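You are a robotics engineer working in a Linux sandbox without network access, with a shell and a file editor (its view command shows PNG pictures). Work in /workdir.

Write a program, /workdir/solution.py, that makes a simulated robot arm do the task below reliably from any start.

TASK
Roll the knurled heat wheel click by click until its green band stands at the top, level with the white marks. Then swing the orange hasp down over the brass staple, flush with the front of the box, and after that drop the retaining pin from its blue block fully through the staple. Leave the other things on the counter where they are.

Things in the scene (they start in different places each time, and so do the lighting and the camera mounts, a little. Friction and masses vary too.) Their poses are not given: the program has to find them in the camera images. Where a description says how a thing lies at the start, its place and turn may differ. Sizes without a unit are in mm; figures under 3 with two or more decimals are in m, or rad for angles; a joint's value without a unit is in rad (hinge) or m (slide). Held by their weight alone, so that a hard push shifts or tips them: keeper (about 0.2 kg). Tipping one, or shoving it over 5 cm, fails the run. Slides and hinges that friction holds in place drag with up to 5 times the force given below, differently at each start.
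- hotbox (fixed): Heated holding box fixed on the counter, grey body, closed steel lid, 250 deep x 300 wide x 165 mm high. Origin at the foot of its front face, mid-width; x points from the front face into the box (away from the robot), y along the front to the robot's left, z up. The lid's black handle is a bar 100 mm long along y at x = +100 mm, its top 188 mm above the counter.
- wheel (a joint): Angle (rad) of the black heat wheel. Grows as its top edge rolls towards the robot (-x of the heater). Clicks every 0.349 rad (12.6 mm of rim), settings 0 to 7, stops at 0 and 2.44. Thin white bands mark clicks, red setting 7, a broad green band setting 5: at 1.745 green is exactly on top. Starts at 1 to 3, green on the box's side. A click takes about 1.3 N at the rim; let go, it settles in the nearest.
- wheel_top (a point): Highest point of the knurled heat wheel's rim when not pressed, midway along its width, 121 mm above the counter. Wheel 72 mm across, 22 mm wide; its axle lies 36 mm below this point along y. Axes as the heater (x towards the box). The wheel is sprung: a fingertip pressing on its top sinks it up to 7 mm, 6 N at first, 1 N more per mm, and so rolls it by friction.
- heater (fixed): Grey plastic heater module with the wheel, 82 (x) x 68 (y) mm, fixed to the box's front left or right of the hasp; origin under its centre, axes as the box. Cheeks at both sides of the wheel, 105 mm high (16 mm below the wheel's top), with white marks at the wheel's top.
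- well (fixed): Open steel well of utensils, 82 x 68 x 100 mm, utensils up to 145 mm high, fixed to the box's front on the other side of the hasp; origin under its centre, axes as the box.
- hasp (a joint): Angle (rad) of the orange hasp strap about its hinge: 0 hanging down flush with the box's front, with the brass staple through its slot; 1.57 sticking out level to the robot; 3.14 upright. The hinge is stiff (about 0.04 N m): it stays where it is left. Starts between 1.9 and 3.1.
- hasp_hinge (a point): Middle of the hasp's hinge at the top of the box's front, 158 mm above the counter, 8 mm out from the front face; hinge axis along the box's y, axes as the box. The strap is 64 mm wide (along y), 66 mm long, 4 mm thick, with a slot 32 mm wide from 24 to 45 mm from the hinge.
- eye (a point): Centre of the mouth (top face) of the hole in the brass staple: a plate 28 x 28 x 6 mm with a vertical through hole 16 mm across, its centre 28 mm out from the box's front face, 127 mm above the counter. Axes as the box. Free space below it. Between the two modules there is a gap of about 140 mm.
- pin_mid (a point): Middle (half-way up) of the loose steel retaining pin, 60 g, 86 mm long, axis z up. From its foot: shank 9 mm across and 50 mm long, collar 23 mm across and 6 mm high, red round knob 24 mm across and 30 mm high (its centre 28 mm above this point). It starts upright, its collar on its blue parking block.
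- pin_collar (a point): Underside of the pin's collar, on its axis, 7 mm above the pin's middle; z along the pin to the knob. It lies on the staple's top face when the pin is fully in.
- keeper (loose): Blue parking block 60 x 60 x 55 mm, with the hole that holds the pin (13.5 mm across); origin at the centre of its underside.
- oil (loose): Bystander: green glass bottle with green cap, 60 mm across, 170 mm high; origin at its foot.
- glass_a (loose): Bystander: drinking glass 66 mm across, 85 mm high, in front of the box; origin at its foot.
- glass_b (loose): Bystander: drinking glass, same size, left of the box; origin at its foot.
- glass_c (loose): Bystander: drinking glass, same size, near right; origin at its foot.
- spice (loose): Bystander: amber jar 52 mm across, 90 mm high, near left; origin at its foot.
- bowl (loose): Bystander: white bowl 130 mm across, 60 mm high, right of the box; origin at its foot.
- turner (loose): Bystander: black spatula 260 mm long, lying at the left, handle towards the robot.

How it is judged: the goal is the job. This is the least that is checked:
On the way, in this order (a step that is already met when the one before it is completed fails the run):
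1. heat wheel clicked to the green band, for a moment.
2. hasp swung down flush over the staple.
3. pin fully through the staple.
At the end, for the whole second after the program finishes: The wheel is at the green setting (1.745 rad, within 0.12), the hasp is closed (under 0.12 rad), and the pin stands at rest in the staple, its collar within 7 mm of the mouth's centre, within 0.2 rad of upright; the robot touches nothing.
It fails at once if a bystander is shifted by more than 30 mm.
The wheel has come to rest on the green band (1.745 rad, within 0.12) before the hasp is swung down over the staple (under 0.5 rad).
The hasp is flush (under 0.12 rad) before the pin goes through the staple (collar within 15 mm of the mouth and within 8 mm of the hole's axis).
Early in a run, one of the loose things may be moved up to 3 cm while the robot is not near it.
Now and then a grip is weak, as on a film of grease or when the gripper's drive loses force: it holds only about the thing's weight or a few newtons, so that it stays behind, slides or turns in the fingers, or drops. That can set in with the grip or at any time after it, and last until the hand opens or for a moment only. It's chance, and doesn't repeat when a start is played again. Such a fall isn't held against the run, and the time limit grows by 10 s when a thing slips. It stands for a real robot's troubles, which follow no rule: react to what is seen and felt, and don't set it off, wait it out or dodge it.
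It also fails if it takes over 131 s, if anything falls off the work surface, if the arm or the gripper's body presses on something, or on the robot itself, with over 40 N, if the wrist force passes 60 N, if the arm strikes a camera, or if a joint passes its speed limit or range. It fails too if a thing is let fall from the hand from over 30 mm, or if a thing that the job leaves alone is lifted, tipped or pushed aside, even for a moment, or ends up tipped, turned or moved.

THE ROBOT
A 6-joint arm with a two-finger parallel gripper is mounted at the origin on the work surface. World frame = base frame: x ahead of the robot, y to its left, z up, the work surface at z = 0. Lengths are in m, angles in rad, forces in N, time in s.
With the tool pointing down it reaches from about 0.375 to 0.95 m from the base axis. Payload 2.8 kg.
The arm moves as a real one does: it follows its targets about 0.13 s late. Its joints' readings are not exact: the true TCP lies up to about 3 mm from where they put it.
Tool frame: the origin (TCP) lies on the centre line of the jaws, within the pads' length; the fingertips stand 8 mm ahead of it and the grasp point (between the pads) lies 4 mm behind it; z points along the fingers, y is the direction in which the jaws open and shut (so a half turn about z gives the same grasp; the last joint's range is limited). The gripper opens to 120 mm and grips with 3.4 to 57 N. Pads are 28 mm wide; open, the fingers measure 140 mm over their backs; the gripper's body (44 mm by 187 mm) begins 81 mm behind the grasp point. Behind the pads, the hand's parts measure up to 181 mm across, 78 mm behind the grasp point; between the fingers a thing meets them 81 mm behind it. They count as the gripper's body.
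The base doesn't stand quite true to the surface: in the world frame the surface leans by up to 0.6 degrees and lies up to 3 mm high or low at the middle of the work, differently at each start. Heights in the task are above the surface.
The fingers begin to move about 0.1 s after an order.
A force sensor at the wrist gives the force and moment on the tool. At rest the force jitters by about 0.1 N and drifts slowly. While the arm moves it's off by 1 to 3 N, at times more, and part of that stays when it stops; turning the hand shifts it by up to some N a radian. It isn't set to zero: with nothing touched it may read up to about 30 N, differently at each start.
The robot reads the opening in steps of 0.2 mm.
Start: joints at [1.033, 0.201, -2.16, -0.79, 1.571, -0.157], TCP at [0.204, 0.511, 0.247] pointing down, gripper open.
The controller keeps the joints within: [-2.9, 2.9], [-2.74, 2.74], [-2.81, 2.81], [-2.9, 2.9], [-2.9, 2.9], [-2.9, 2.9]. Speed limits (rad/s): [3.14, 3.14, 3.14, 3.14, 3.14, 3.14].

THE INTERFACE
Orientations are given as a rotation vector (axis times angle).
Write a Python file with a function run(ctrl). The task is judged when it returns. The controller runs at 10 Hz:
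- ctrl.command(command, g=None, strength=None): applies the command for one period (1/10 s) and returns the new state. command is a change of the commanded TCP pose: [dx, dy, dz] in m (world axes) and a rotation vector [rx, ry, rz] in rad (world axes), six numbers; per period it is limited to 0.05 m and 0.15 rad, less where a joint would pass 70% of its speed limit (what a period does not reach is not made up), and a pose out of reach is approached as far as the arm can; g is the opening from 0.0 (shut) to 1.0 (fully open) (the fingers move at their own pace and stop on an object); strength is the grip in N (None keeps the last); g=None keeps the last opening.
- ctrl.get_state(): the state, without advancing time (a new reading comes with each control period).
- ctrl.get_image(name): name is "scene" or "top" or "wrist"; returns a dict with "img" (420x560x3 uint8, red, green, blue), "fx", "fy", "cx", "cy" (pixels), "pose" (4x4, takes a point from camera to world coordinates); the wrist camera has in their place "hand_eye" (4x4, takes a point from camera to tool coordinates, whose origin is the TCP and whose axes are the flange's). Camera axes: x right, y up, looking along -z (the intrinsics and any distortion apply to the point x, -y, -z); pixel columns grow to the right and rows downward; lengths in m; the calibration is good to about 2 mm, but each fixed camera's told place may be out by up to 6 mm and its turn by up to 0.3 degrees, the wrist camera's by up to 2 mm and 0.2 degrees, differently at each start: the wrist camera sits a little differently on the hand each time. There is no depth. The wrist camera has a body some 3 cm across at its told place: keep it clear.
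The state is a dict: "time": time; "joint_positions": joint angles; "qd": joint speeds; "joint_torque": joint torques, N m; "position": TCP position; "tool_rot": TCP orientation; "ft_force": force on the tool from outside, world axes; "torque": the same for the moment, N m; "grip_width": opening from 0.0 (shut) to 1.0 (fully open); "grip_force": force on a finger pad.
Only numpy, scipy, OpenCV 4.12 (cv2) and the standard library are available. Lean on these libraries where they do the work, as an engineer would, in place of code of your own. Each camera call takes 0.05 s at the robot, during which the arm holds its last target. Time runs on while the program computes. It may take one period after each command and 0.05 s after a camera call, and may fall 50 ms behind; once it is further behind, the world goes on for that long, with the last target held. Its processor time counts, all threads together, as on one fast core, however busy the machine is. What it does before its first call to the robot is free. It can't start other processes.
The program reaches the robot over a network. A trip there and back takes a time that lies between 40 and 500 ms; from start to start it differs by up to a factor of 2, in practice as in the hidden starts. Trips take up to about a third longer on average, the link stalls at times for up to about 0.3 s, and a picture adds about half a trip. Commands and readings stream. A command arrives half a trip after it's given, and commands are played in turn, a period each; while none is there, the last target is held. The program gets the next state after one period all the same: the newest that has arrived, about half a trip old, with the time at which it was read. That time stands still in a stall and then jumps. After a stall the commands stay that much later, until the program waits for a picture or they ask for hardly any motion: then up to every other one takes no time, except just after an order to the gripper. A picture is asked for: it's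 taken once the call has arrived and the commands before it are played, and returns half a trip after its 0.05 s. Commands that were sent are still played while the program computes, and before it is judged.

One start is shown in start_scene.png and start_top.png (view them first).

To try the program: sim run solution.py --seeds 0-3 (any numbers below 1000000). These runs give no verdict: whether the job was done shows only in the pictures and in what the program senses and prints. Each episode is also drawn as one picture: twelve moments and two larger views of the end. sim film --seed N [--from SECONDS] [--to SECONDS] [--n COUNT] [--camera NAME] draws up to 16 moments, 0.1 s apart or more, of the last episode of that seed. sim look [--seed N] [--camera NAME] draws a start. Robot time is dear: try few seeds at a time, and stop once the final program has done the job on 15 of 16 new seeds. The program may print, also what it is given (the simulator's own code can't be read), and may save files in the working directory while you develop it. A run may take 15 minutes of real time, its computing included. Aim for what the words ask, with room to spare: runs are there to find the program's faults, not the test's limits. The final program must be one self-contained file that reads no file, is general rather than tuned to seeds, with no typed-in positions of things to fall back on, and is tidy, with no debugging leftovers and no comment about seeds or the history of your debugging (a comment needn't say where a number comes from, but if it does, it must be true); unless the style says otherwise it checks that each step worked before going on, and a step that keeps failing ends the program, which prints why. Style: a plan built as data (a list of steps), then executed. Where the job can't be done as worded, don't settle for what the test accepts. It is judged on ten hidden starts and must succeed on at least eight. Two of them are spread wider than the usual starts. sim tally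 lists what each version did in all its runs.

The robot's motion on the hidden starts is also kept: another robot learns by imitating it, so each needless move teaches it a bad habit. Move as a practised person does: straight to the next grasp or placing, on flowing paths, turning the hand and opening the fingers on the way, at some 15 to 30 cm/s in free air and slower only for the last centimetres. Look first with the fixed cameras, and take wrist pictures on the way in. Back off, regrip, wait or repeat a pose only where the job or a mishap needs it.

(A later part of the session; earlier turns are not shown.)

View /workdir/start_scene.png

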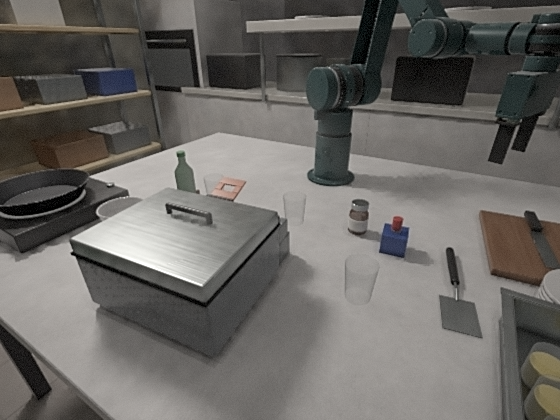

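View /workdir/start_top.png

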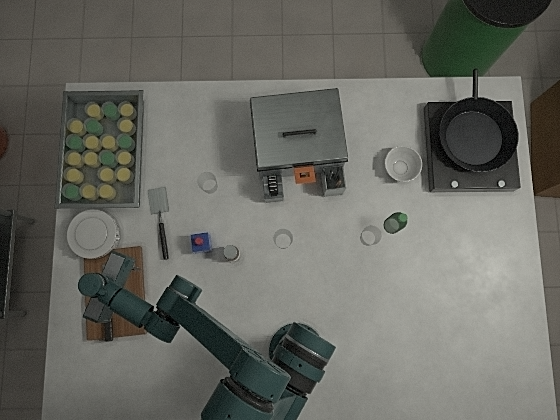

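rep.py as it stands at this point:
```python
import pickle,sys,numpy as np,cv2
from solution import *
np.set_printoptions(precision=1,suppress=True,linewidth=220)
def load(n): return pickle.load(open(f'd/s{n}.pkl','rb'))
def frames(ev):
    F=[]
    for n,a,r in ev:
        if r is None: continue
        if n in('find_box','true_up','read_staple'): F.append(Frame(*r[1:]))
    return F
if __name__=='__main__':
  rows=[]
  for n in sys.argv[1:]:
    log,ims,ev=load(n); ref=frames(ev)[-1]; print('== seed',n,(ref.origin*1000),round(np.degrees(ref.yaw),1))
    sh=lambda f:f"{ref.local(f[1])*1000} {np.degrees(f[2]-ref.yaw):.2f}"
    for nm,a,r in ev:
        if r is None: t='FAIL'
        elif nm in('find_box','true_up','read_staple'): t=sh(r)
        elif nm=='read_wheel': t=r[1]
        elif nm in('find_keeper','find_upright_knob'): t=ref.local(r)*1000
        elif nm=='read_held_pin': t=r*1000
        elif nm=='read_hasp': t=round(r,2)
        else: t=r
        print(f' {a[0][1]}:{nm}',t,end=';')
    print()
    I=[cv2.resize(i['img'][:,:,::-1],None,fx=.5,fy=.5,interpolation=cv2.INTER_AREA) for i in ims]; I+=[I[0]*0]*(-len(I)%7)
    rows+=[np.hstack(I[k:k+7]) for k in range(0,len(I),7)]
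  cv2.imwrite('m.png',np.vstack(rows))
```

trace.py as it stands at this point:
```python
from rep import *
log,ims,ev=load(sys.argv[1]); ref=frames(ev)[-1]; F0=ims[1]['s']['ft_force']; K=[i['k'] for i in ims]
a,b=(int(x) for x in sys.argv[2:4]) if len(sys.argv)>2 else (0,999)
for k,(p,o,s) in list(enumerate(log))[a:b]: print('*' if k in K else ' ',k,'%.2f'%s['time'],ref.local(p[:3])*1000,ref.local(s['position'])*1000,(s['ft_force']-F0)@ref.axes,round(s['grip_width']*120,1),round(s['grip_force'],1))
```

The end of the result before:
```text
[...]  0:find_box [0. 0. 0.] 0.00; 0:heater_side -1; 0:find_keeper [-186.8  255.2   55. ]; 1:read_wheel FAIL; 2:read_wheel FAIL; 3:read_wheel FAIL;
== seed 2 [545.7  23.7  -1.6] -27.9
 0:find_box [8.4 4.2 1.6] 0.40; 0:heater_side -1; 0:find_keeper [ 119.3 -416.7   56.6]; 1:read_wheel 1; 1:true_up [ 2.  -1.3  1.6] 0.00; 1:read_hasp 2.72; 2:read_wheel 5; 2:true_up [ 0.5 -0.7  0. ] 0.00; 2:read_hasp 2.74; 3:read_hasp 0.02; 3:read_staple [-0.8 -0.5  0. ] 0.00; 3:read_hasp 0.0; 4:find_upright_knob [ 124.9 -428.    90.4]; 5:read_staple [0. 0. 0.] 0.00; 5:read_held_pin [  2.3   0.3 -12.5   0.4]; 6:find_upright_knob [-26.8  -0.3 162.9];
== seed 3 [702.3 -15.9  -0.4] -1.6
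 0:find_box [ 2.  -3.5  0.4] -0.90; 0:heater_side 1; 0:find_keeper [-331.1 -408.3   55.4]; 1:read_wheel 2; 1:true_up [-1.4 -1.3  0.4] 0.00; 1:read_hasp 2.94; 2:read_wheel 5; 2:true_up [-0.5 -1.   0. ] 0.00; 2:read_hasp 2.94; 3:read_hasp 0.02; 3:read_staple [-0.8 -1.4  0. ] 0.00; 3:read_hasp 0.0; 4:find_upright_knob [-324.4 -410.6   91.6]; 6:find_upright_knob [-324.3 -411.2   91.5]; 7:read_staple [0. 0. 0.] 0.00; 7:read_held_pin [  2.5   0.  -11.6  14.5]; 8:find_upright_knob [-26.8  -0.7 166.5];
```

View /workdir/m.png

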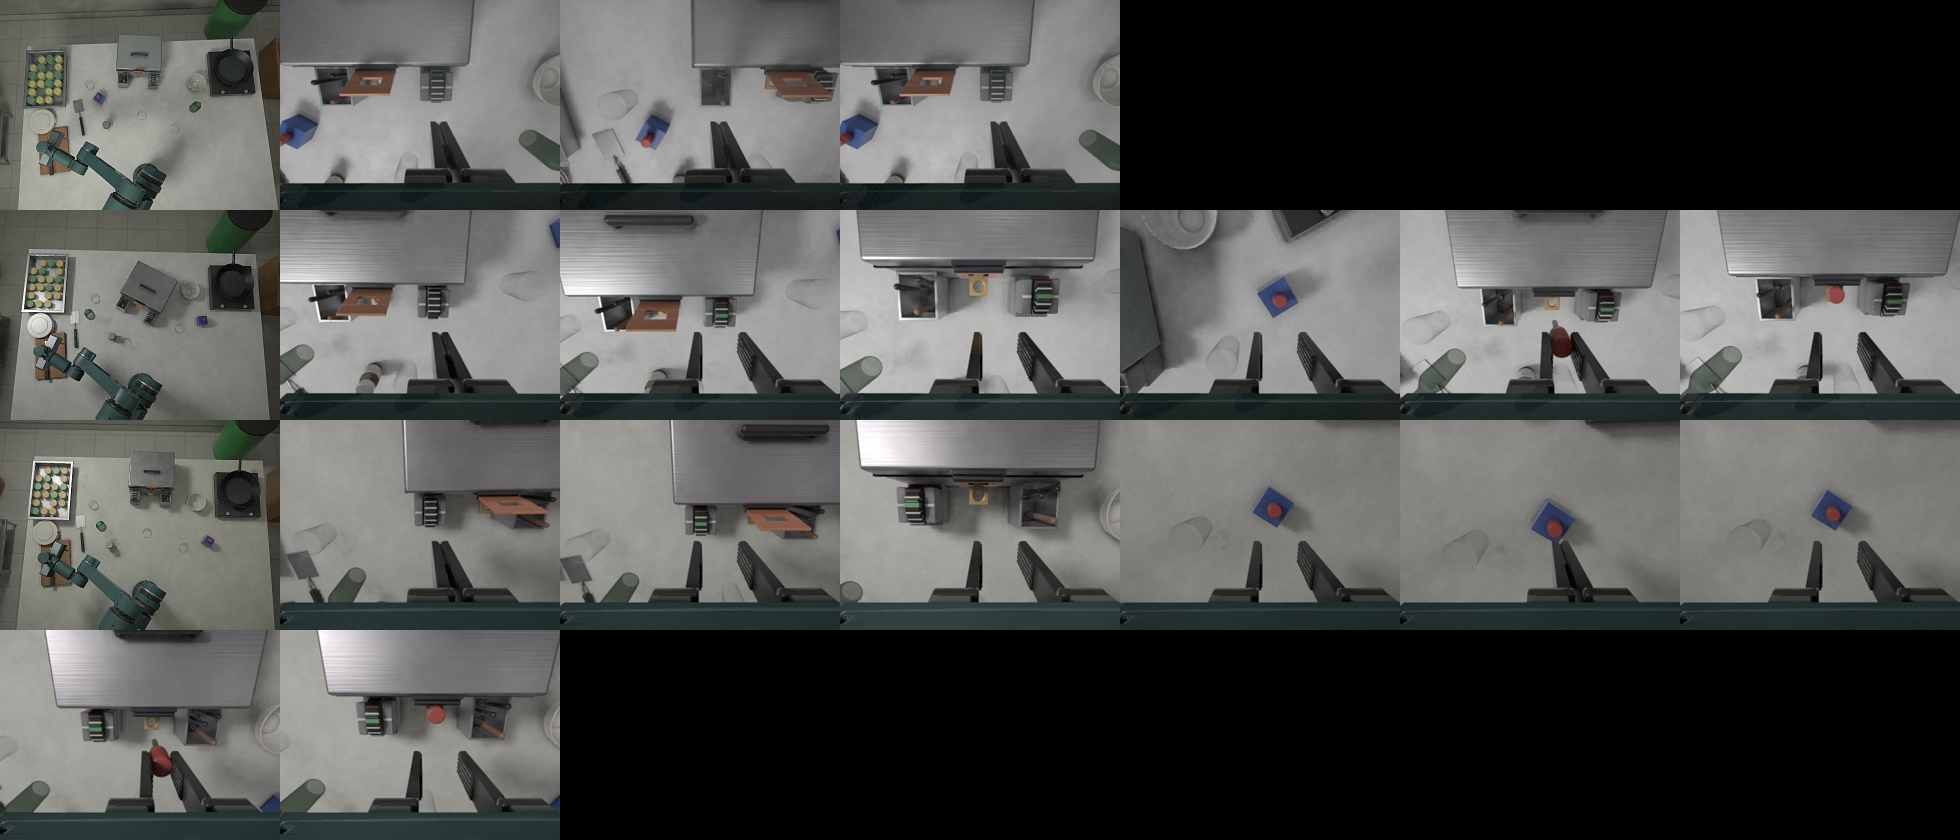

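```bash
cd /workdir; python3 -c "
from rep import *
f=lambda n,i,x,y:cv2.resize(load(n)[1][i]['img'][y:y+100,x:x+100,::-1],None,fx=5,fy=5,interpolation=cv2.INTER_CUBIC)
cv2.imwrite('m.png',np.vstack([np.hstack([f(1,1,260,120),f(2,1,260,130),f(3,1,250,130)]),np.hstack([f(2,2,265,150),f(2,5,270,205),f(3,7,270,205)])]))
"; python3 trace.py 2 25 300;  python3 trace.py 3 150 185
```

View /workdir/m.png

```text
  25 3.14 [-93.5 -73.9 251.4] [-178.2   -8.8  252.1] [-0.1 -1.  -0.2] 0.4 0.0
  26 3.27 [-81.  -83.7 251.5] [-155.5  -27.4  251.9] [-0.4 -0.6 -0.3] 0.4 0.0
  27 3.33 [-71.3 -91.4 251.5] [-143.6  -37.3  251.6] [ 0.8 -0.4  0.2] 0.4 0.0
  28 3.45 [-64.4 -96.9 251.6] [-122.6  -54.1  251.6] [-0.7  0.2  0.2] 0.4 0.0
  29 3.58 [ -60.2 -100.2  251.6] [-102.2  -70.2  251.8] [0.5 0.2 0.5] 0.4 0.0
  30 3.67 [ -58.8 -101.3  251.6] [-89.8 -80.1 251.9] [ 0.5 -1.4  0.5] 0.4 0.0
  31 3.75 [ -58.8 -101.3  251.6] [-80.1 -87.3 251.9] [-0.7 -0.3  0.6] 0.4 0.0
  32 3.87 [ -58.8 -101.3  251.6] [-68.9 -94.7 251.8] [ 0.3 -0.6  0.7] 0.4 0.0
  33 3.97 [ -58.8 -101.3  251.6] [-63.  -98.8 251.3] [ 0.2 -0.3 -0.1] 0.4 0.0
* 34 4.67 [ -58.3 -101.3  250.5] [ -58.4 -101.4  251.1] [-0.  -0.1  0.4] 0.4 0.0
  35 4.73 [ -56.7 -101.6  247.1] [ -58.3 -101.4  251.1] [0.  0.1 0.5] 0.4 0.0
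  36 4.73 [ -54.  -101.9  241.5] [ -58.3 -101.4  251.1] [0.  0.1 0.5] 0.4 0.0
  37 4.97 [ -50.3 -102.5  233.6] [ -58.  -101.4  251. ] [-0.2 -0.2  0.1] 0.4 0.0
  38 5.08 [ -45.6 -103.1  223.5] [ -57.7 -101.5  250.3] [-0.3  0.1 -0.2] 0.4 0.0
  39 5.16 [ -40.5 -103.8  212.7] [ -56.6 -101.3  249.9] [-0.4 -0.4  0.6] 0.4 0.0
  40 5.25 [ -35.4 -104.6  201.9] [ -54.5 -101.4  247.4] [-0.3  0.3  0.3] 0.4 0.0
  41 5.33 [ -30.9 -105.2  192.4] [ -51.4 -101.5  243.9] [-0.5 -0.  -0.2] 0.4 0.0
  42 5.47 [ -27.2 -105.7  184.4] [ -44.6 -101.8  235. ] [-0.2 -0.5  0.3] 0.4 0.0
  43 5.58 [ -24.4 -106.1  176.3] [ -39.  -102.4  224.4] [-1.2  0.3  0.5] 0.4 0.0
  44 5.67 [ -23.1 -106.3  163.9] [ -34.2 -103.2  213.3] [ 0.4 -0.3 -0.3] 0.4 0.0
  45 5.78 [ -23.  -106.3  151.6] [ -29.5 -104.   202.6] [ 0.4 -0.5  0.8] 0.4 0.0
  46 5.87 [ -23.  -106.3  143.2] [ -26.1 -104.7  193.5] [ 0.2 -1.6 -0.1] 0.4 0.0
  47 5.96 [ -23.  -106.3  138.4] [ -23.3 -105.3  185.4] [-0.9 -0.2 -0.4] 0.4 0.0
  48 6.07 [ -23.  -106.3  136.5] [ -19.2 -105.3  176.1] [-0.7 -0.4  1. ] 0.4 0.0
  49 6.17 [ -23.  -106.3  135.6] [ -16.9 -105.4  164.9] [ 0.1 -0.2  0.6] 0.4 0.0
  50 6.22 [ -23.  -106.3  134.7] [ -17.2 -105.6  157.4] [-0.1 -0.2 -0.3] 0.4 0.0
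  51 6.33 [ -23.  -106.3  133.8] [ -17.4 -105.7  146.9] [ 0.1 -0.  -0.7] 0.4 0.0
  52 6.47 [ -23.  -106.3  132.9] [ -19.3 -106.   139.3] [-0.4  0.1 -0.1] 0.4 0.0
  53 6.58 [ -23.  -106.3  132. ] [ -20.4 -106.2  136.9] [ 0.2 -0.4 -0.5] 0.4 0.0
  54 6.67 [ -23.  -106.3  131.1] [ -21.  -106.3  135.8] [-0.2 -0.2 -0.2] 0.4 0.0
  55 6.76 [ -23.  -106.3  130.3] [ -21.4 -106.3  134.9] [ 0.4  0.  -0.2] 0.4 0.0
  56 6.87 [ -23.  -106.3  129.4] [ -21.8 -106.4  133.6] [ 0.3 -0.1  0.4] 0.4 0.0
  57 6.96 [ -23.  -106.3  128.5] [ -22.  -106.5  132.6] [0.1 0.2 0.2] 0.4 0.0
  58 7.06 [ -23.  -106.3  127.6] [ -22.1 -106.5  131.6] [ 0.1 -0.   0.2] 0.4 0.0
  59 7.17 [ -23.  -106.3  126.7] [ -22.3 -106.5  130.6] [ 0.  -0.1  0.1] 0.4 0.0
  60 7.27 [ -23.  -106.3  125.8] [ -22.3 -106.5  129.7] [-0.2 -0.3  0.5] 0.4 0.0
  61 7.38 [ -23.  -106.3  124.9] [ -22.2 -106.5  128.9] [-1.  -0.3  2.2] 0.4 1.1
  62 7.47 [ -23.  -106.3  124. ] [ -21.8 -106.5  128.5] [-1.5 -0.6  4.5] 0.4 2.1
  63 7.52 [ -25.5 -106.3  124.5] [ -21.7 -106.5  128.1] [-1.3 -0.5  4.5] 0.4 2.3
  64 7.67 [ -29.3 -106.3  125.3] [ -21.7 -106.5  126.8] [-1.5 -0.6  6. ] 0.4 2.9
  65 7.75 [ -33.2 -106.3  125.7] [ -21.6 -106.5  126.1] [-1.8 -0.9  6.2] 0.4 3.2
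  66 7.85 [ -37.1 -106.3  125.7] [ -21.  -106.5  125.6] [-0.5 -1.1  6.8] 0.4 3.4
  67 7.97 [ -41.1 -106.3  125.7] [ -20.9 -106.5  125.6] [ 1.5 -0.8  7.5] 0.4 3.5
  68 8.06 [ -45.  -106.3  125.7] [ -23.2 -106.6  124.6] [0.8 0.4 8.8] 0.4 4.1
  69 8.18 [ -48.9 -106.3  125.7] [ -26.9 -106.8  124.1] [2.6 1.7 9.1] 0.4 4.5
  70 8.28 [ -52.8 -106.3  125.7] [ -31.5 -106.9  123.7] [0.2 3.4 9.1] 0.4 4.6
  71 8.38 [ -56.8 -106.3  125.6] [ -35.4 -107.   123.7] [-0.3  5.2  9.1] 0.4 4.6
  72 8.47 [ -60.7 -106.3  125.1] [ -38.1 -107.   124.6] [3.7 5.1 8.9] 0.4 4.3
  73 8.57 [ -64.5 -106.3  124.5] [ -42.7 -107.   124.1] [0.8 4.9 8.2] 0.4 4.5
  74 8.68 [ -68.3 -106.3  123.2] [ -47.1 -107.1  123.9] [-0.1  4.9  9.3] 0.4 4.6
  75 8.78 [ -71.9 -106.3  121.8] [ -50.  -107.1  124.5] [2.6 4.3 8.6] 0.4 4.3
  76 8.82 [ -73.2 -106.3  123.2] [ -51.6 -107.1  124.6] [2.7 4.2 8.5] 0.4 4.2
  77 8.97 [ -73.2 -106.3  131.3] [ -58.3 -107.2  123.4] [-0.7  3.9  9.1] 0.4 4.7
  78 9.04 [ -73.2 -106.3  144.8] [ -61.6 -107.3  122.7] [-0.6  3.8  8.9] 0.4 4.8
  79 9.18 [ -72.2 -105.7  158.4] [ -65.6 -107.8  122.4] [-0.   2.5  7.7] 0.4 3.7
  80 9.28 [ -69.8 -104.2  168.4] [ -70.4 -107.9  120.6] [-2.8  2.4  6.7] 0.4 4.0
  81 9.37 [ -66.2 -102.   178. ] [ -71.9 -107.9  122.8] [-4.1  2.7  4.3] 0.4 2.9
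  82 9.44 [-61.8 -99.2 189.6] [ -73.1 -109.5  127.5] [ 0.8 -0.6 -0.8] 0.4 0.0
  83 9.53 [-57.2 -96.4 201.5] [ -75.2 -109.7  136.3] [ 0.1 -1.4 -0.7] 0.4 0.0
  84 9.62 [-52.9 -93.7 212.8] [ -75.4 -109.5  147.7] [-0.4 -1.1 -0.4] 14.1 0.0
  85 9.78 [-49.3 -91.5 222.4] [ -71.4 -107.2  164.9] [ 0.1 -1.  -0.4] 40.3 0.0
  86 9.82 [-46.3 -89.6 230.3] [ -70.1 -106.3  168.9] [-0.1 -1.  -1.4] 41.3 0.0
  87 9.97 [-44.  -88.2 236.4] [ -63.5 -102.3  186. ] [ 0.7 -0.8  0.6] 41.9 0.0
  88 10.07 [-42.3 -87.1 240.7] [-58.9 -99.6 197.4] [ 0.2 -0.8  0.1] 41.9 0.0
  89 10.18 [-41.3 -86.5 243.3] [-54.6 -97.1 208.1] [-0.  -0.2  0.2] 41.9 0.0
  90 10.22 [-41.  -86.3 244.2] [-53.1 -96.1 212.1] [ 0.  -0.5  0.3] 41.9 0.0
  91 10.38 [-41.  -86.3 244.2] [-48.2 -93.2 224.5] [-0.5 -0.8  0.2] 41.9 0.0
  92 10.47 [-41.  -86.3 244.2] [-46.  -91.8 230.2] [-0.4 -0.5 -0.6] 41.9 0.0
  93 10.57 [-41.  -86.3 244.2] [-44.5 -90.9 234.1] [ 0.  -0.  -0.4] 41.9 0.0
* 94 11.22 [-39.6 -83.8 244.2] [-40.7 -86.5 243.4] [-0.3 -0.1 -0.1] 41.9 0.0
  95 11.31 [-35.7 -76.2 244.3] [-40.6 -86.4 243.5] [ 0.  -0.4  0.2] 41.9 0.0
  96 11.40 [-29.2 -63.5 244.4] [-40.5 -86.4 243.6] [ 0.1 -0.3 -0.1] 41.9 0.0
  97 11.53 [-20.1 -45.8 244.5] [-40.2 -85.7 244.1] [-0.1 -0.5 -0.6] 41.9 0.0
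  98 11.62 [-11.2 -28.6 244.6] [-38.5 -83.  246.3] [-0.6 -0.5 -0.5] 41.9 0.0
  99 11.73 [ -4.2 -15.  244.7] [-33.7 -74.6 247. ] [-0.7 -0.1  0.1] 41.9 0.0
  100 11.83 [  0.8  -5.2 242.8] [-27.7 -62.4 245.7] [ 0.  -1.1  0.2] 41.9 0.0
  101 11.88 [  3.1  -0.9 234.6] [-24.3 -55.9 245.5] [ 0.3 -0.7  0.1] 41.9 0.0
  102 11.96 [  3.2  -0.7 224.3] [-17.  -41.9 245.4] [-0.2 -0.   0.9] 41.9 0.0
  103 12.13 [  1.7  -0.7 218.3] [ -3.9 -16.1 245. ] [ 0.3  0.4 -0.7] 41.9 0.0
  104 12.18 [ -6.2  -0.7 216.3] [ -1.1 -10.6 244.2] [0.7 1.  0.6] 41.9 0.0
  105 12.30 [-17.8  -0.7 211.9] [  0.7  -4.  236. ] [ 0.   0.2 -0.1] 41.9 0.0
  106 12.43 [-28.2  -0.7 204.7] [  5.3  -0.5 227.6] [ 0.3 -0.3  0.3] 41.9 0.0
  107 12.53 [-36.7  -0.7 195.4] [  4.2  -0.4 221.6] [ 1.4 -0.6 -0.4] 41.9 0.0
  108 12.61 [-45.   -0.7 185.7] [ -1.8  -0.6 217.2] [ 0.4 -1.   0.2] 41.9 0.0
  109 12.70 [-53.2  -0.7 176.1] [-11.2  -0.9 210.9] [ 1.6 -0.6  3.9] 41.9 2.0
  110 12.83 [-60.8  -0.7 166. ] [-23.8  -1.  204.4] [ 4.6  0.9 -0.4] 41.9 1.8
  111 12.93 [-66.3  -0.7 155.6] [-31.5  -0.8 199.9] [ 4.7 -1.6  1.7] 41.9 1.7
  112 13.03 [-67.9  -0.7 145. ] [-39.7  -0.5 191.3] [ 4.2 -0.5  1.2] 41.9 1.6
  113 13.12 [-64.3  -0.7 135.1] [-47.   -0.1 182.7] [ 3.8 -0.2  2.8] 41.9 1.5
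  114 13.22 [-57.4  -0.7 126.7] [-54.4   0.2 172.8] [ 3.  -0.4  2.4] 41.9 1.4
  115 13.32 [-49.   -0.7 119.9] [-58.9   0.4 163.8] [ 3.4 -1.2  5.8] 41.9 2.2
  116 13.43 [-40.3  -0.7 115.4] [-61.7   0.9 153. ] [ 1.5 -0.2  4.7] 41.9 2.0
  117 13.53 [-34.2  -0.7 113.4] [-60.5   1.  143.3] [1.  0.1 5.5] 41.9 1.8
  118 13.63 [-31.1  -0.7 112.7] [-55.4   1.1 133.2] [ 0.6 -0.6  5.7] 41.9 1.8
  119 13.73 [-28.6  -0.7 112.3] [-52.    1.  123.8] [-1.1  0.1  4.5] 41.9 1.7
  120 13.82 [-26.2  -0.7 111.9] [-47.3   0.9 117.5] [-0.9 -1.5  3.8] 41.9 1.6
  121 13.93 [-24.6  -0.7 111.7] [-41.5   1.1 114.4] [-2.3 -1.3  4. ] 41.9 1.6
  122 14.02 [-24.6  -0.7 111.7] [-36.6   1.1 112.6] [-3.  -1.7  2.5] 41.9 1.7
  123 14.12 [-27.4  -0.7 112.7] [-32.7   1.  111.7] [-3.3  0.9  1.2] 41.9 1.7
  124 14.20 [-35.7  -0.7 115.9] [-30.    0.9 111.2] [-3.6  1.7  0.4] 41.9 1.7
  125 14.33 [-49.4  -0.9 121.7] [-26.6   0.7 110.8] [-3.8  4.1 -0.5] 41.9 1.7
  126 14.43 [-64.1  -4.  134.2] [-25.4   0.2 110.8] [-3.4  3.5 -0.8] 41.9 1.7
  127 14.53 [-74.9 -10.3 151.9] [-25.3  -0.1 110.9] [-4.   3.3 -2.6] 41.9 1.8
  128 14.63 [-83.8 -15.8 167.4] [-27.1  -4.  113.2] [ 1.3 -1.1  0.2] 41.9 0.0
  129 14.68 [-90.7 -20.1 179.5] [-31.7  -4.  114.9] [ 0.6  0.5 -0.2] 41.9 0.0
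  130 14.76 [-95.6 -23.2 188.1] [-43.7  -4.4 119.9] [-0.5 -0.2 -1. ] 41.9 0.0
  131 14.93 [-98.6 -25.  193.3] [-65.   -9.3 145.4] [-1.1 -0.3 -0.9] 41.9 0.0
  132 15.03 [-99.5 -25.7 195. ] [-74.  -13.5 160.9] [-0.6 -1.2  0.2] 41.9 0.0
  133 15.10 [-99.5 -25.7 195. ] [-80.4 -16.6 171.8] [-1.7 -0.1  0.4] 41.9 0.0
  134 15.21 [-99.5 -25.7 195. ] [-87.9 -20.1 184.2] [-0.1  0.7 -0.4] 41.9 0.0
  135 15.32 [-99.5 -25.7 195. ] [-93.3 -22.6 193. ] [-0.7 -0.   0.9] 41.9 0.0
* 136 15.99 [-98.3 -28.2 195. ] [-98.9 -25.9 194.5] [-0.3 -0.2  0.1] 41.9 0.0
  137 16.07 [-94.6 -35.7 194.9] [-98.9 -25.9 194.5] [-0.3  0.   0.2] 41.9 0.0
  138 16.12 [-88.3 -48.3 194.8] [-98.9 -25.9 194.5] [-0.2 -0.2  0.4] 41.9 0.0
  139 16.28 [-79.6 -65.9 194.6] [-98.7 -26.4 194.5] [-0.1  0.3 -0.1] 41.9 0.0
  140 16.36 [-68.4 -88.5 194.4] [-97.9 -28.  194.5] [-0.3  0.7  0.2] 41.9 0.0
  141 16.44 [ -56.4 -112.7  194.1] [-95.7 -32.4 194.4] [-0.1 -0.  -0.3] 41.9 0.0
  142 16.58 [ -44.4 -136.8  193.9] [-89.5 -44.9 194.3] [-0.5  0.4 -0.1] 41.9 0.0
  143 16.65 [ -32.4 -161.   193.6] [-84.5 -54.8 194.2] [-0.   0.3  0. ] 41.9 0.0
  144 16.77 [ -20.4 -185.2  193.4] [-73.8 -77.4 193.6] [-0.6 -0.5  0.5] 41.9 0.0
  145 16.79 [  -8.4 -209.4  193.1] [-71.6 -83.  193.2] [-0.3 -0.4 -0.1] 41.9 0.0
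  146 16.95 [   3.5 -233.6  192.9] [ -59.5 -115.6  190.4] [-0.1  0.4  0. ] 41.9 0.0
  147 17.08 [  15.5 -257.8  192.6] [ -44.4 -145.   190.7] [-0.4  0.8 -0.1] 41.9 0.0
  148 17.19 [  27.5 -282.   192.4] [ -35.3 -162.8  191.7] [-1.4  0.1 -0. ] 41.9 0.0
  149 17.29 [  39.5 -306.2  192.1] [ -24.6 -183.3  193.1] [-0.3  1.   0.6] 41.9 0.0
  150 17.36 [  51.5 -330.4  191.9] [ -16.6 -198.9  193.4] [-0.9  0.9 -0.1] 41.9 0.0
  151 17.48 [  62.9 -353.3  191.6] [  -1.8 -228.6  193. ] [ 0.  -0.2 -0.7] 41.9 0.0
  152 17.59 [  72.5 -372.6  191.5] [  11.1 -254.6  192.7] [1.  0.8 0.4] 41.9 0.0
  153 17.67 [  80.3 -388.5  191.3] [  20.  -272.7  192.5] [-1.1 -0.5 -0.3] 41.9 0.0
  154 17.76 [  86.4 -400.8  191.2] [  30.9 -294.7  192.2] [-0.4 -1.1 -1.3] 41.9 0.0
  155 17.89 [  90.8 -409.6  191.1] [  46.8 -326.4  191.7] [-0.1 -0.8 -0.2] 41.9 0.0
  156 17.99 [  93.4 -414.9  191. ] [  58.1 -348.8  191.5] [-0.2 -1.2  0.4] 41.9 0.0
  157 18.07 [  94.3 -416.7  191. ] [  65.6 -363.6  191.2] [ 0.2 -0.3  0.7] 41.9 0.0
  158 18.19 [  94.3 -416.7  191. ] [  75.8 -384.2  190.8] [ 1.  -0.7  0.1] 41.9 0.0
  159 18.28 [  94.3 -416.7  191. ] [  81.8 -396.2  190.6] [-0.1 -0.1  0.1] 41.9 0.0
  160 18.39 [  94.3 -416.7  191. ] [  88.2 -407.1  190.7] [ 0.3 -1.  -0.3] 41.9 0.0
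* 161 18.97 [  95.2 -417.1  188.6] [  94.6 -416.5  190.4] [-0.3  0.3 -0.1] 41.9 0.0
  162 18.97 [  98.  -418.3  181.4] [  94.6 -416.5  190.4] [-0.3  0.3 -0.1] 41.9 0.0
  163 19.20 [ 102.7 -420.4  169.4] [  94.8 -416.7  190.5] [-0.4 -0.   0. ] 41.9 0.0
  164 19.29 [ 109.1 -423.2  153.1] [  94.8 -416.8  190.5] [-0.3 -0.  -0. ] 41.9 0.0
  165 19.41 [ 115.4 -426.   136.1] [  95.  -416.8  189.9] [-0.4 -0.  -0.1] 41.9 0.0
  166 19.50 [ 118.7 -427.5  121.2] [  95.  -416.8  186.2] [-0.   0.1 -0. ] 41.9 0.0
  167 19.60 [ 119.8 -428.   107.3] [  98.4 -418.2  179.3] [-0.2 -0.5  0.7] 41.9 0.0
  168 19.64 [ 119.9 -428.    95.4] [ 100.4 -419.1  175.2] [ 0.3 -0.4  0.3] 41.9 0.0
  169 19.78 [ 119.9 -428.    87. ] [ 108.  -422.4  154.6] [-0.2 -0.4  0.6] 41.9 0.0
  170 19.86 [ 119.9 -428.    81.3] [ 112.3 -424.6  141.9] [-0.2 -1.  -0.5] 41.9 0.0
  171 20.01 [ 119.9 -428.    76.3] [ 117.9 -427.2  118.5] [ 0.1 -1.4  0. ] 41.9 0.0
  172 20.10 [ 119.9 -428.    74.4] [ 119.  -427.7  105.7] [-0.2 -0.2 -0.3] 41.9 0.0
  173 20.20 [ 119.9 -428.    74.4] [ 119.1 -427.8   93.8] [-0.4  0.5 -0.5] 41.9 0.0
  174 20.28 [ 119.9 -428.    74.4] [ 119.6 -427.9   87. ] [-0.1 -0.3 -0.6] 41.9 0.0
  175 20.37 [ 119.9 -428.    74.4] [ 119.8 -428.    82.1] [-0.3 -0.4 -0.4] 41.9 0.0
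  176 20.46 [ 119.9 -428.    74.4] [ 120.3 -428.2   77.8] [-0.2  0.1  0.2] 41.9 0.0
  177 20.60 [ 119.9 -428.    74.4] [ 120.3 -428.2   74.3] [-0.2 -0.  -0.2] 41.9 0.0
  178 20.71 [ 119.9 -428.    77.3] [ 120.6 -428.4   74.3] [ 0.1  0.1 -0. ] 40.0 0.0
  179 20.81 [ 119.9 -428.    86. ] [ 120.7 -428.4   74.3] [-0.5 -0.6 -0.1] 23.7 14.0
  180 20.91 [ 119.9 -428.    99.3] [ 120.7 -428.4   74.4] [-0.2 -0.4 -0. ] 23.7 14.0
  181 20.98 [ 119.9 -428.   113. ] [ 120.7 -428.4   74.3] [-0.2 -0.1 -0.1] 23.7 14.0
  182 21.04 [ 119.9 -428.   126.7] [ 120.7 -428.4   74.4] [-0.2 -0.1 -0.1] 23.7 14.0
  183 21.22 [ 119.9 -428.   142.3] [ 119.8 -428.2   75.5] [-1.6  0.3 -2.1] 23.7 14.0
  184 21.27 [ 119.9 -428.   163.6] [ 120.1 -428.1   80.4] [-0.8  0.8 -1.8] 23.7 14.0
  185 21.40 [ 119.9 -428.   189.9] [ 121.5 -428.7   98.1] [-0.2 -0.4 -1.4] 23.7 14.0
  186 21.52 [ 119.7 -427.6  214.3] [ 121.4 -428.7  114.4] [ 0.3  0.  -1.1] 23.7 14.0
  187 21.60 [ 117.6 -422.4  233.8] [ 120.3 -428.3  125.4] [-0.6 -0.7 -0.9] 23.7 14.0
  188 21.68 [ 113.2 -411.7  246.6] [ 119.1 -427.7  136.1] [-0.6 -0.7 -1.2] 23.7 14.0
  189 21.78 [ 106.1 -394.6  253.1] [ 119.  -427.7  157.5] [ 0.2 -0.8 -1.6] 23.7 14.0
  190 21.88 [  96.5 -371.1  253.4] [ 119.4 -427.8  180.2] [ 1.5 -1.2  0.3] 23.7 14.0
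  191 22.00 [  86.1 -345.8  252.5] [ 119.4 -427.9  211.2] [ 1.2 -0.5 -0.2] 23.7 14.0
  192 22.12 [  75.6 -320.4  251.5] [ 116.3 -423.6  233.5] [ 0.2 -1.2  0.8] 23.7 14.0
  193 22.18 [  65.2 -295.   250.6] [ 114.6 -418.1  242.1] [-0.3 -0.7 -0.4] 23.7 14.0
  194 22.30 [  54.8 -269.6  249.7] [ 110.  -399.3  255.8] [ 0.7 -1.1  0.5] 23.7 14.0
  195 22.42 [  44.4 -244.2  248.8] [  97.2 -371.9  255. ] [ 0.2 -1.1  0.2] 23.7 14.0
  196 22.50 [  33.9 -218.8  247.9] [  87.4 -350.5  253.1] [-0.3 -0.5 -1.8] 23.7 14.0
  197 22.62 [  23.5 -193.5  247. ] [  75.9 -320.9  252.6] [ 0.6 -0.7  0.6] 23.7 14.0
  198 22.69 [  13.1 -168.1  246. ] [  68.1 -301.8  252. ] [ 0.  -0.2 -1. ] 23.7 14.0
  199 22.81 [   2.7 -142.7  245.1] [  56.3 -272.1  251. ] [ 0.  -0.5 -0.9] 23.7 14.0
  200 22.89 [  -7.8 -117.3  244.2] [  47.7 -250.9  250.3] [-0.8 -1.5 -0.2] 23.7 14.0
  201 23.01 [-18.2 -91.9 243.3] [  35.8 -221.1  249.4] [-0.8 -0.9 -0.9] 23.7 14.0
  202 23.09 [-28.1 -67.7 242.4] [  27.3 -199.9  248.7] [-0.2 -0.2 -0.9] 23.7 14.0
  203 23.18 [-36.6 -47.2 241.7] [  18.  -176.5  247.9] [ 0.9 -0.1 -0.2] 23.7 14.0
  204 23.30 [-43.5 -30.4 241.1] [   6.  -146.8  246.9] [-0.4 -0.3 -0.6] 23.7 14.0
  205 23.41 [-48.9 -17.3 240.6] [  -5.1 -119.2  245.9] [ 0.4  0.3 -0.9] 23.7 14.0
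  206 23.52 [-52.7  -8.  240.3] [-16.1 -92.  245.1] [-0.6 -0.3 -0.6] 23.7 14.0
  207 23.58 [-55.   -2.4 240.1] [-22.4 -76.  245.6] [ 0.6 -0.  -0.1] 23.7 14.0
  208 23.69 [-55.8  -0.5 240. ] [-32.5 -53.4 246. ] [-0.2  0.1  0.3] 23.7 14.0
  209 23.77 [-55.8  -0.5 240. ] [-40.  -39.2 244.5] [0.4 1.2 0.1] 23.7 14.0
  210 23.91 [-55.8  -0.5 240. ] [-48.6 -21.5 242.5] [-0.8 -0.6 -0.4] 23.7 14.0
  211 23.98 [-55.8  -0.5 240. ] [-50.8 -13.3 242.2] [-0.5 -0.5 -0.6] 23.7 14.0
* 212 24.58 [-53.3  -0.4 238.3] [-55.2  -1.  239.5] [ 0.2 -0.5 -0.4] 23.7 14.0
  213 24.67 [-46.3  -0.2 233.5] [-55.2  -0.9 239.5] [ 0.2 -0.6 -0.4] 23.7 14.0
  214 24.80 [-38.1   0.  227.9] [-55.2  -0.8 239.5] [ 0.1 -0.2 -0.5] 23.7 14.0
  215 24.87 [-31.9   0.2 222.1] [-54.9  -0.7 239.5] [-0.2 -0.6 -0.3] 23.7 14.0
  216 24.96 [-30.3   0.3 216.4] [-53.5  -0.1 238.5] [-0.4 -0.2 -0.6] 23.7 14.0
  217 25.06 [-30.3   0.3 210.4] [-49.3   1.7 235.2] [-1.  -0.  -0.6] 23.7 14.0
  218 25.18 [-30.3   0.3 206.6] [-40.9   1.8 228.7] [-0.   0.2 -1. ] 23.7 14.0
  219 25.25 [-30.3   0.3 203.6] [-35.6   1.4 224.3] [ 0.4 -0.3 -1.3] 23.7 14.0
  220 25.38 [-30.3   0.3 200.6] [-31.3   0.5 217. ] [-0.5 -0.5 -1.2] 23.7 14.0
  221 25.49 [-30.3   0.3 197.6] [-28.    1.1 214.4] [-0.3 -0.9  0.5] 23.7 14.0
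  222 25.59 [-30.3   0.3 194.7] [-26.5   1.5 211. ] [-0.  -0.2  0.1] 23.7 14.0
  223 25.70 [-30.3   0.3 189.3] [-27.8   0.9 206.1] [-0.6 -0.5 -0.2] 23.7 14.0
  224 25.80 [-30.3   0.3 182.4] [-28.5   0.5 202.4] [-0.3 -0.2 -0.3] 23.7 14.0
  225 25.89 [-30.3   0.3 175.4] [-28.9   0.4 199.4] [ 0.1 -0.1 -0.6] 23.7 14.0
  226 25.98 [-30.3   0.3 168.5] [-29.1   0.3 196.7] [ 0.2 -0.6 -0.6] 23.7 14.0
  227 26.07 [-30.3   0.3 161.5] [-29.    0.3 193.2] [-0.1 -0.2  0.1] 23.7 14.0
  228 26.18 [-30.3   0.3 155.6] [-29.3   0.2 186.1] [-0.4 -0.7 -0.6] 23.7 14.0
  229 26.29 [-30.3   0.3 153.5] [-29.6   0.1 178.4] [-0.4 -0.4 -1.1] 23.7 14.0
  230 26.37 [-30.3   0.3 153.5] [-29.7   0.2 173.1] [-0.3 -0.2 -1.1] 23.7 14.0
  231 26.37 [-30.3   0.3 153.5] [-29.7   0.2 173.1] [-0.3 -0.2 -1.1] 23.7 14.0
  232 26.57 [-30.3   0.3 153.5] [-29.8   0.1 159. ] [ 0.3 -0.4 -1.1] 23.7 14.0
  233 26.68 [-30.3   0.3 153.5] [-30.1   0.  154.1] [-0.3 -0.3 -0.7] 23.7 14.0
  234 26.78 [-30.3   0.3 156.3] [-29.8   0.1 153.1] [ 0.  -0.6 -0.4] 24.1 0.5
  235 26.90 [-30.3   0.3 164.5] [-29.3   0.3 153.5] [-0.2 -0.5  0.3] 39.4 0.0
  236 26.99 [-30.6   0.3 178.3] [-29.4   0.3 153.5] [-0.6 -0.4  0.2] 41.7 0.0
  237 27.09 [-36.2   0.3 193.5] [-29.4   0.3 153.4] [-0.2 -0.7  0.1] 41.9 0.0
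  238 27.20 [-48.4   0.2 204.3] [-30.4  -0.3 153.9] [ 0.4 -0.6 -1.4] 41.9 0.0
  239 27.27 [-60.1   0.1 211.1] [-32.6  -1.  158.1] [-0.1  0.2 -1.4] 41.9 0.0
  240 27.39 [-68.4   0.  216.1] [-34.5  -2.  171.8] [-0.3 -0.5 -0.9] 41.9 0.0
  241 27.50 [-73.3   0.  219. ] [-37.3  -2.9 188.7] [ 0.3 -0.7 -0.9] 41.9 0.0
  242 27.58 [-75.   0. 220.] [-40.2  -1.6 201.2] [-0.4 -0.1  1.5] 41.9 0.0
  243 27.70 [-75.   0. 220.] [-51.5  -2.4 205.7] [-0.6 -0.  -0.6] 41.9 0.0
  244 27.80 [-75.   0. 220.] [-60.6  -2.2 211.7] [ 0.6 -0.6 -0.1] 41.9 0.0
  245 27.89 [-75.   0. 220.] [-67.5  -1.6 215.9] [-0.2 -0.4  0.6] 41.9 0.0
  150 17.49 [-338.8 -382.5  191.3] [-291.2 -304.5  188.8] [ 0.2  0.4 -2. ] 41.9 0.0
  151 17.60 [-346.4 -393.8  191.2] [-306.4 -328.7  190.4] [ 0.1  0.6 -0.2] 41.9 0.0
  152 17.70 [-351.8 -401.9  191.1] [-319.4 -349.3  192.5] [1.7 0.5 0.9] 41.9 0.0
  153 17.78 [-355.  -406.7  191. ] [-329.1 -364.1  192.8] [ 0.5  0.5 -0.2] 41.9 0.0
  154 17.90 [-356.1 -408.3  191. ] [-340.3 -381.   192.5] [-0.8 -0.3 -0.5] 41.9 0.0
  155 18.00 [-356.1 -408.3  191. ] [-347. -393.  192.] [ 0.8 -0.3  0.1] 41.9 0.0
  156 18.05 [-356.1 -408.3  191. ] [-349.7 -397.6  191.6] [-0.1 -0.6 -0.3] 41.9 0.0
  157 18.20 [-356.1 -408.3  191. ] [-354.4 -405.7  190.7] [ 0.6 -0.6 -0. ] 41.9 0.0
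* 158 18.78 [-355.1 -408.4  188.6] [-355.6 -408.6  190.5] [ 0.8 -0.1 -0.3] 41.9 0.0
  159 18.88 [-352.1 -408.7  181.5] [-355.6 -408.7  190.5] [ 0.9  0.1 -0.3] 41.9 0.0
  160 18.98 [-347.2 -409.1  169.6] [-355.7 -408.7  190.5] [ 0.4  0.1 -0.1] 41.9 0.0
  161 19.07 [-340.5 -409.7  153.4] [-355.7 -408.6  189.3] [ 0.9 -0.1  0.2] 41.9 0.0
  162 19.18 [-333.9 -410.2  136.5] [-355.6 -408.8  184.1] [ 0.2 -0.2  0. ] 41.9 0.0
  163 19.28 [-330.5 -410.5  121.8] [-352.  -410.9  176.2] [ 0.  -0.6  0.9] 41.9 0.0
  164 19.35 [-329.4 -410.6  108. ] [-348.5 -411.2  168. ] [-0.3 -0.6  0.7] 41.9 0.0
  165 19.47 [-329.4 -410.6   96.2] [-341.8 -411.4  150.3] [ 0.3  0.1 -0.2] 41.9 0.0
  166 19.57 [-329.4 -410.6   88. ] [-336.3 -411.8  134.4] [0.8 0.7 0.2] 41.9 0.0
  167 19.68 [-329.4 -410.6   82.4] [-332.6 -412.1  117. ] [0.8 0.6 0.5] 41.9 0.0
  168 19.77 [-329.4 -410.6   77.4] [-331.7 -412.   105.6] [ 0.9 -0.7  0.5] 41.9 0.0
  169 19.86 [-329.4 -410.6   75.6] [-331.7 -411.7   95.4] [ 0.5  0.1 -0.6] 41.9 0.0
  170 19.98 [-329.4 -410.6   75.6] [-330.5 -411.9   86.8] [-0.2  0.2  0.3] 41.9 0.0
  171 20.07 [-329.4 -410.6   75.6] [-329.9 -411.6   82.2] [ 0.3  0.1 -0.4] 41.9 0.0
  172 20.16 [-329.4 -410.6   75.6] [-329.7 -411.    77.8] [ 0.  -0.1 -0.8] 41.9 0.0
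  173 20.28 [-329.4 -410.6   75.6] [-329.4 -410.9   75.4] [ 0.2 -0.2 -0.4] 41.9 0.0
  174 20.36 [-329.4 -410.6   75.6] [-329.2 -410.9   75.1] [ 0.   0.  -0.2] 41.9 0.0
  175 20.43 [-329.4 -410.6   78.5] [-328.9 -411.2   75.4] [-0.  -0.1 -0.3] 35.8 0.0
  176 20.58 [-329.4 -410.6   87.2] [-328.7 -411.4   75.6] [ 0.3 -0.1  0.2] 23.5 14.0
  177 20.68 [-329.4 -410.6  100.6] [-328.7 -411.4   75.6] [-0.   0.1  0.2] 23.5 14.0
  178 20.76 [-329.4 -410.6  114.3] [-328.7 -411.4   75.6] [ 0.1  0.  -0.1] 23.9 3.2
  179 20.89 [-329.4 -410.6  128.1] [-329.2 -410.9   76.4] [ 0.2 -0.  -1.3] 23.9 2.9
  180 20.98 [-329.4 -410.6  143.8] [-328.9 -411.2   84.3] [ 0.3  0.1 -1.1] 23.7 2.9
  181 21.08 [-329.4 -410.6  165.3] [-328.1 -412.2   98.2] [-0.2 -0.2  0. ] 12.1 0.0
  182 21.19 [-329.4 -410.6  165.3] [-328.4 -411.8  112.8] [ 1.   0.7 -0.4] 1.2 0.0
  183 21.28 [-329.4 -410.6  165.3] [-329.3 -410.6  124.9] [-0.2  0.4 -0.3] 0.4 0.0
  184 21.39 [-329.4 -410.6  165.3] [-329.9 -409.9  141.7] [-0.6  0.5 -0.2] 0.4 0.0
```

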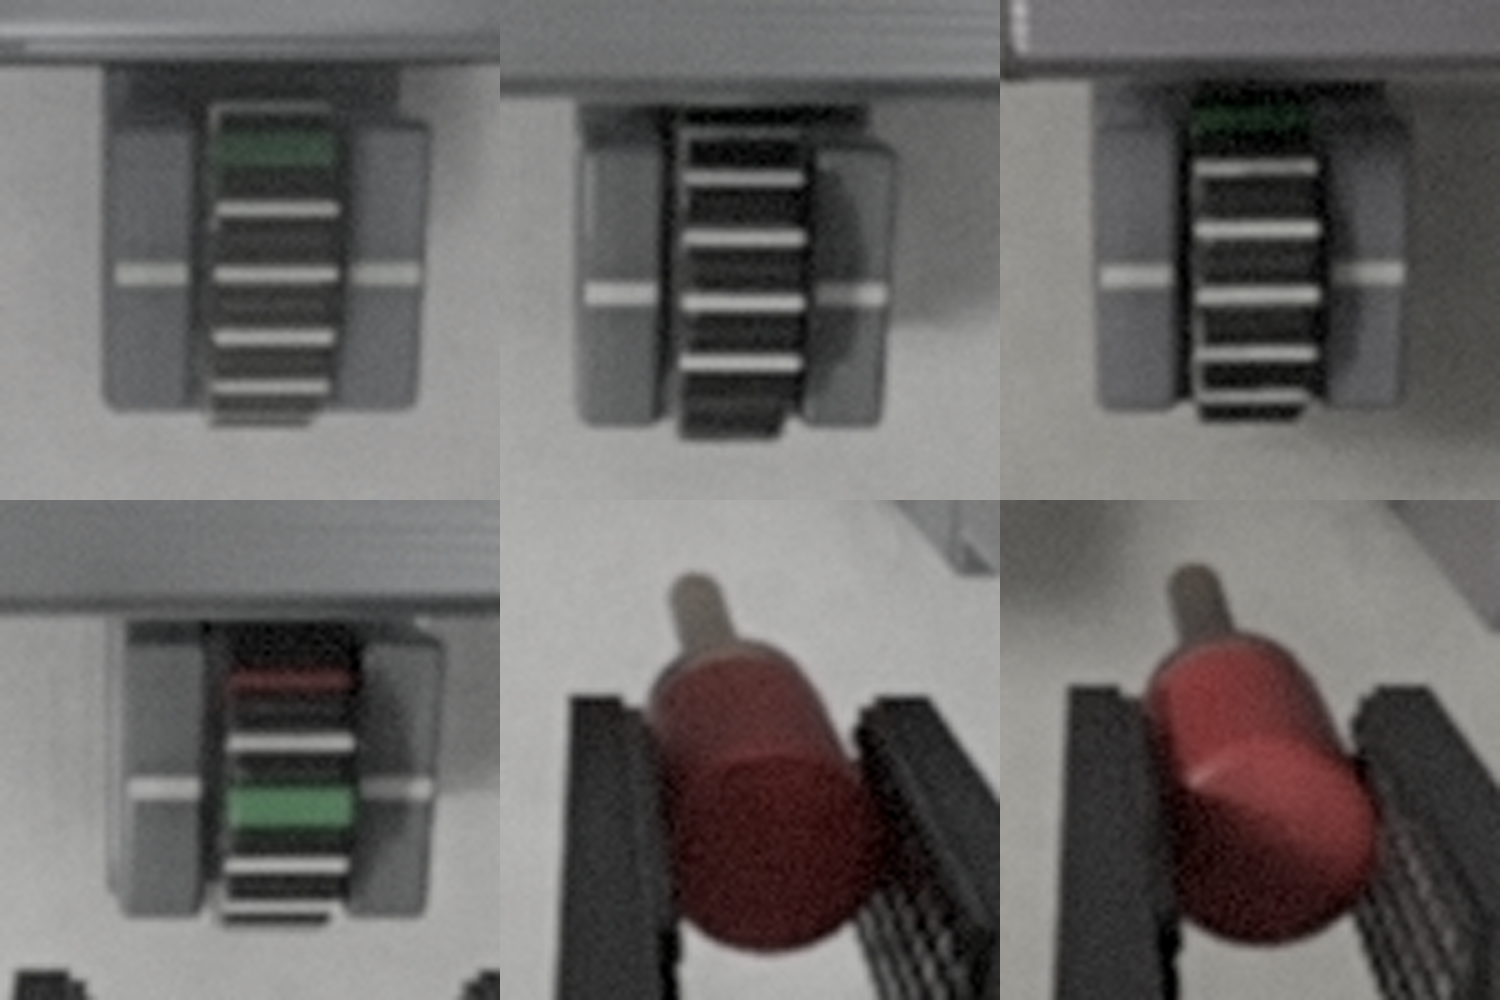

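```bash
cd /workdir; cat > t.py <<'E'
from rep import *
log,ims,ev=load(1); V=[View(i,i['s']) for i in ims]
b=find_box(V[0]); f,s=read_wheel(V[1],b,-1,.04); f=true_up(V[1],f,-1); print(b.local(f.origin)*1000,np.degrees(f.yaw-b.yaw),s)
im=cv2.resize(ims[0]['img'][:,:,::-1],None,fx=5,fy=5,interpolation=cv2.INTER_CUBIC)
for fr,c in((b,(0,0,255)),(f,(0,255,0))):
    cv2.polylines(im,[np.int32((V[0].project(fr.world([[0,.15,.165],[0,-.15,.165],[.25,-.15,.165],[.25,.15,.165]]))+.5)*5)],True,c)
    cv2.polylines(im,[np.int32((V[0].project(fr.world([[.1,.05,.185],[.1,-.05,.185]]))+.5)*5)],True,c)
cv2.imwrite('m.png',im[250:1000,1050:1750])
E
python3 t.py
```

View /workdir/m.png

```text
[  7.2 -11.2   0. ] 0.2999999999999988 3
```

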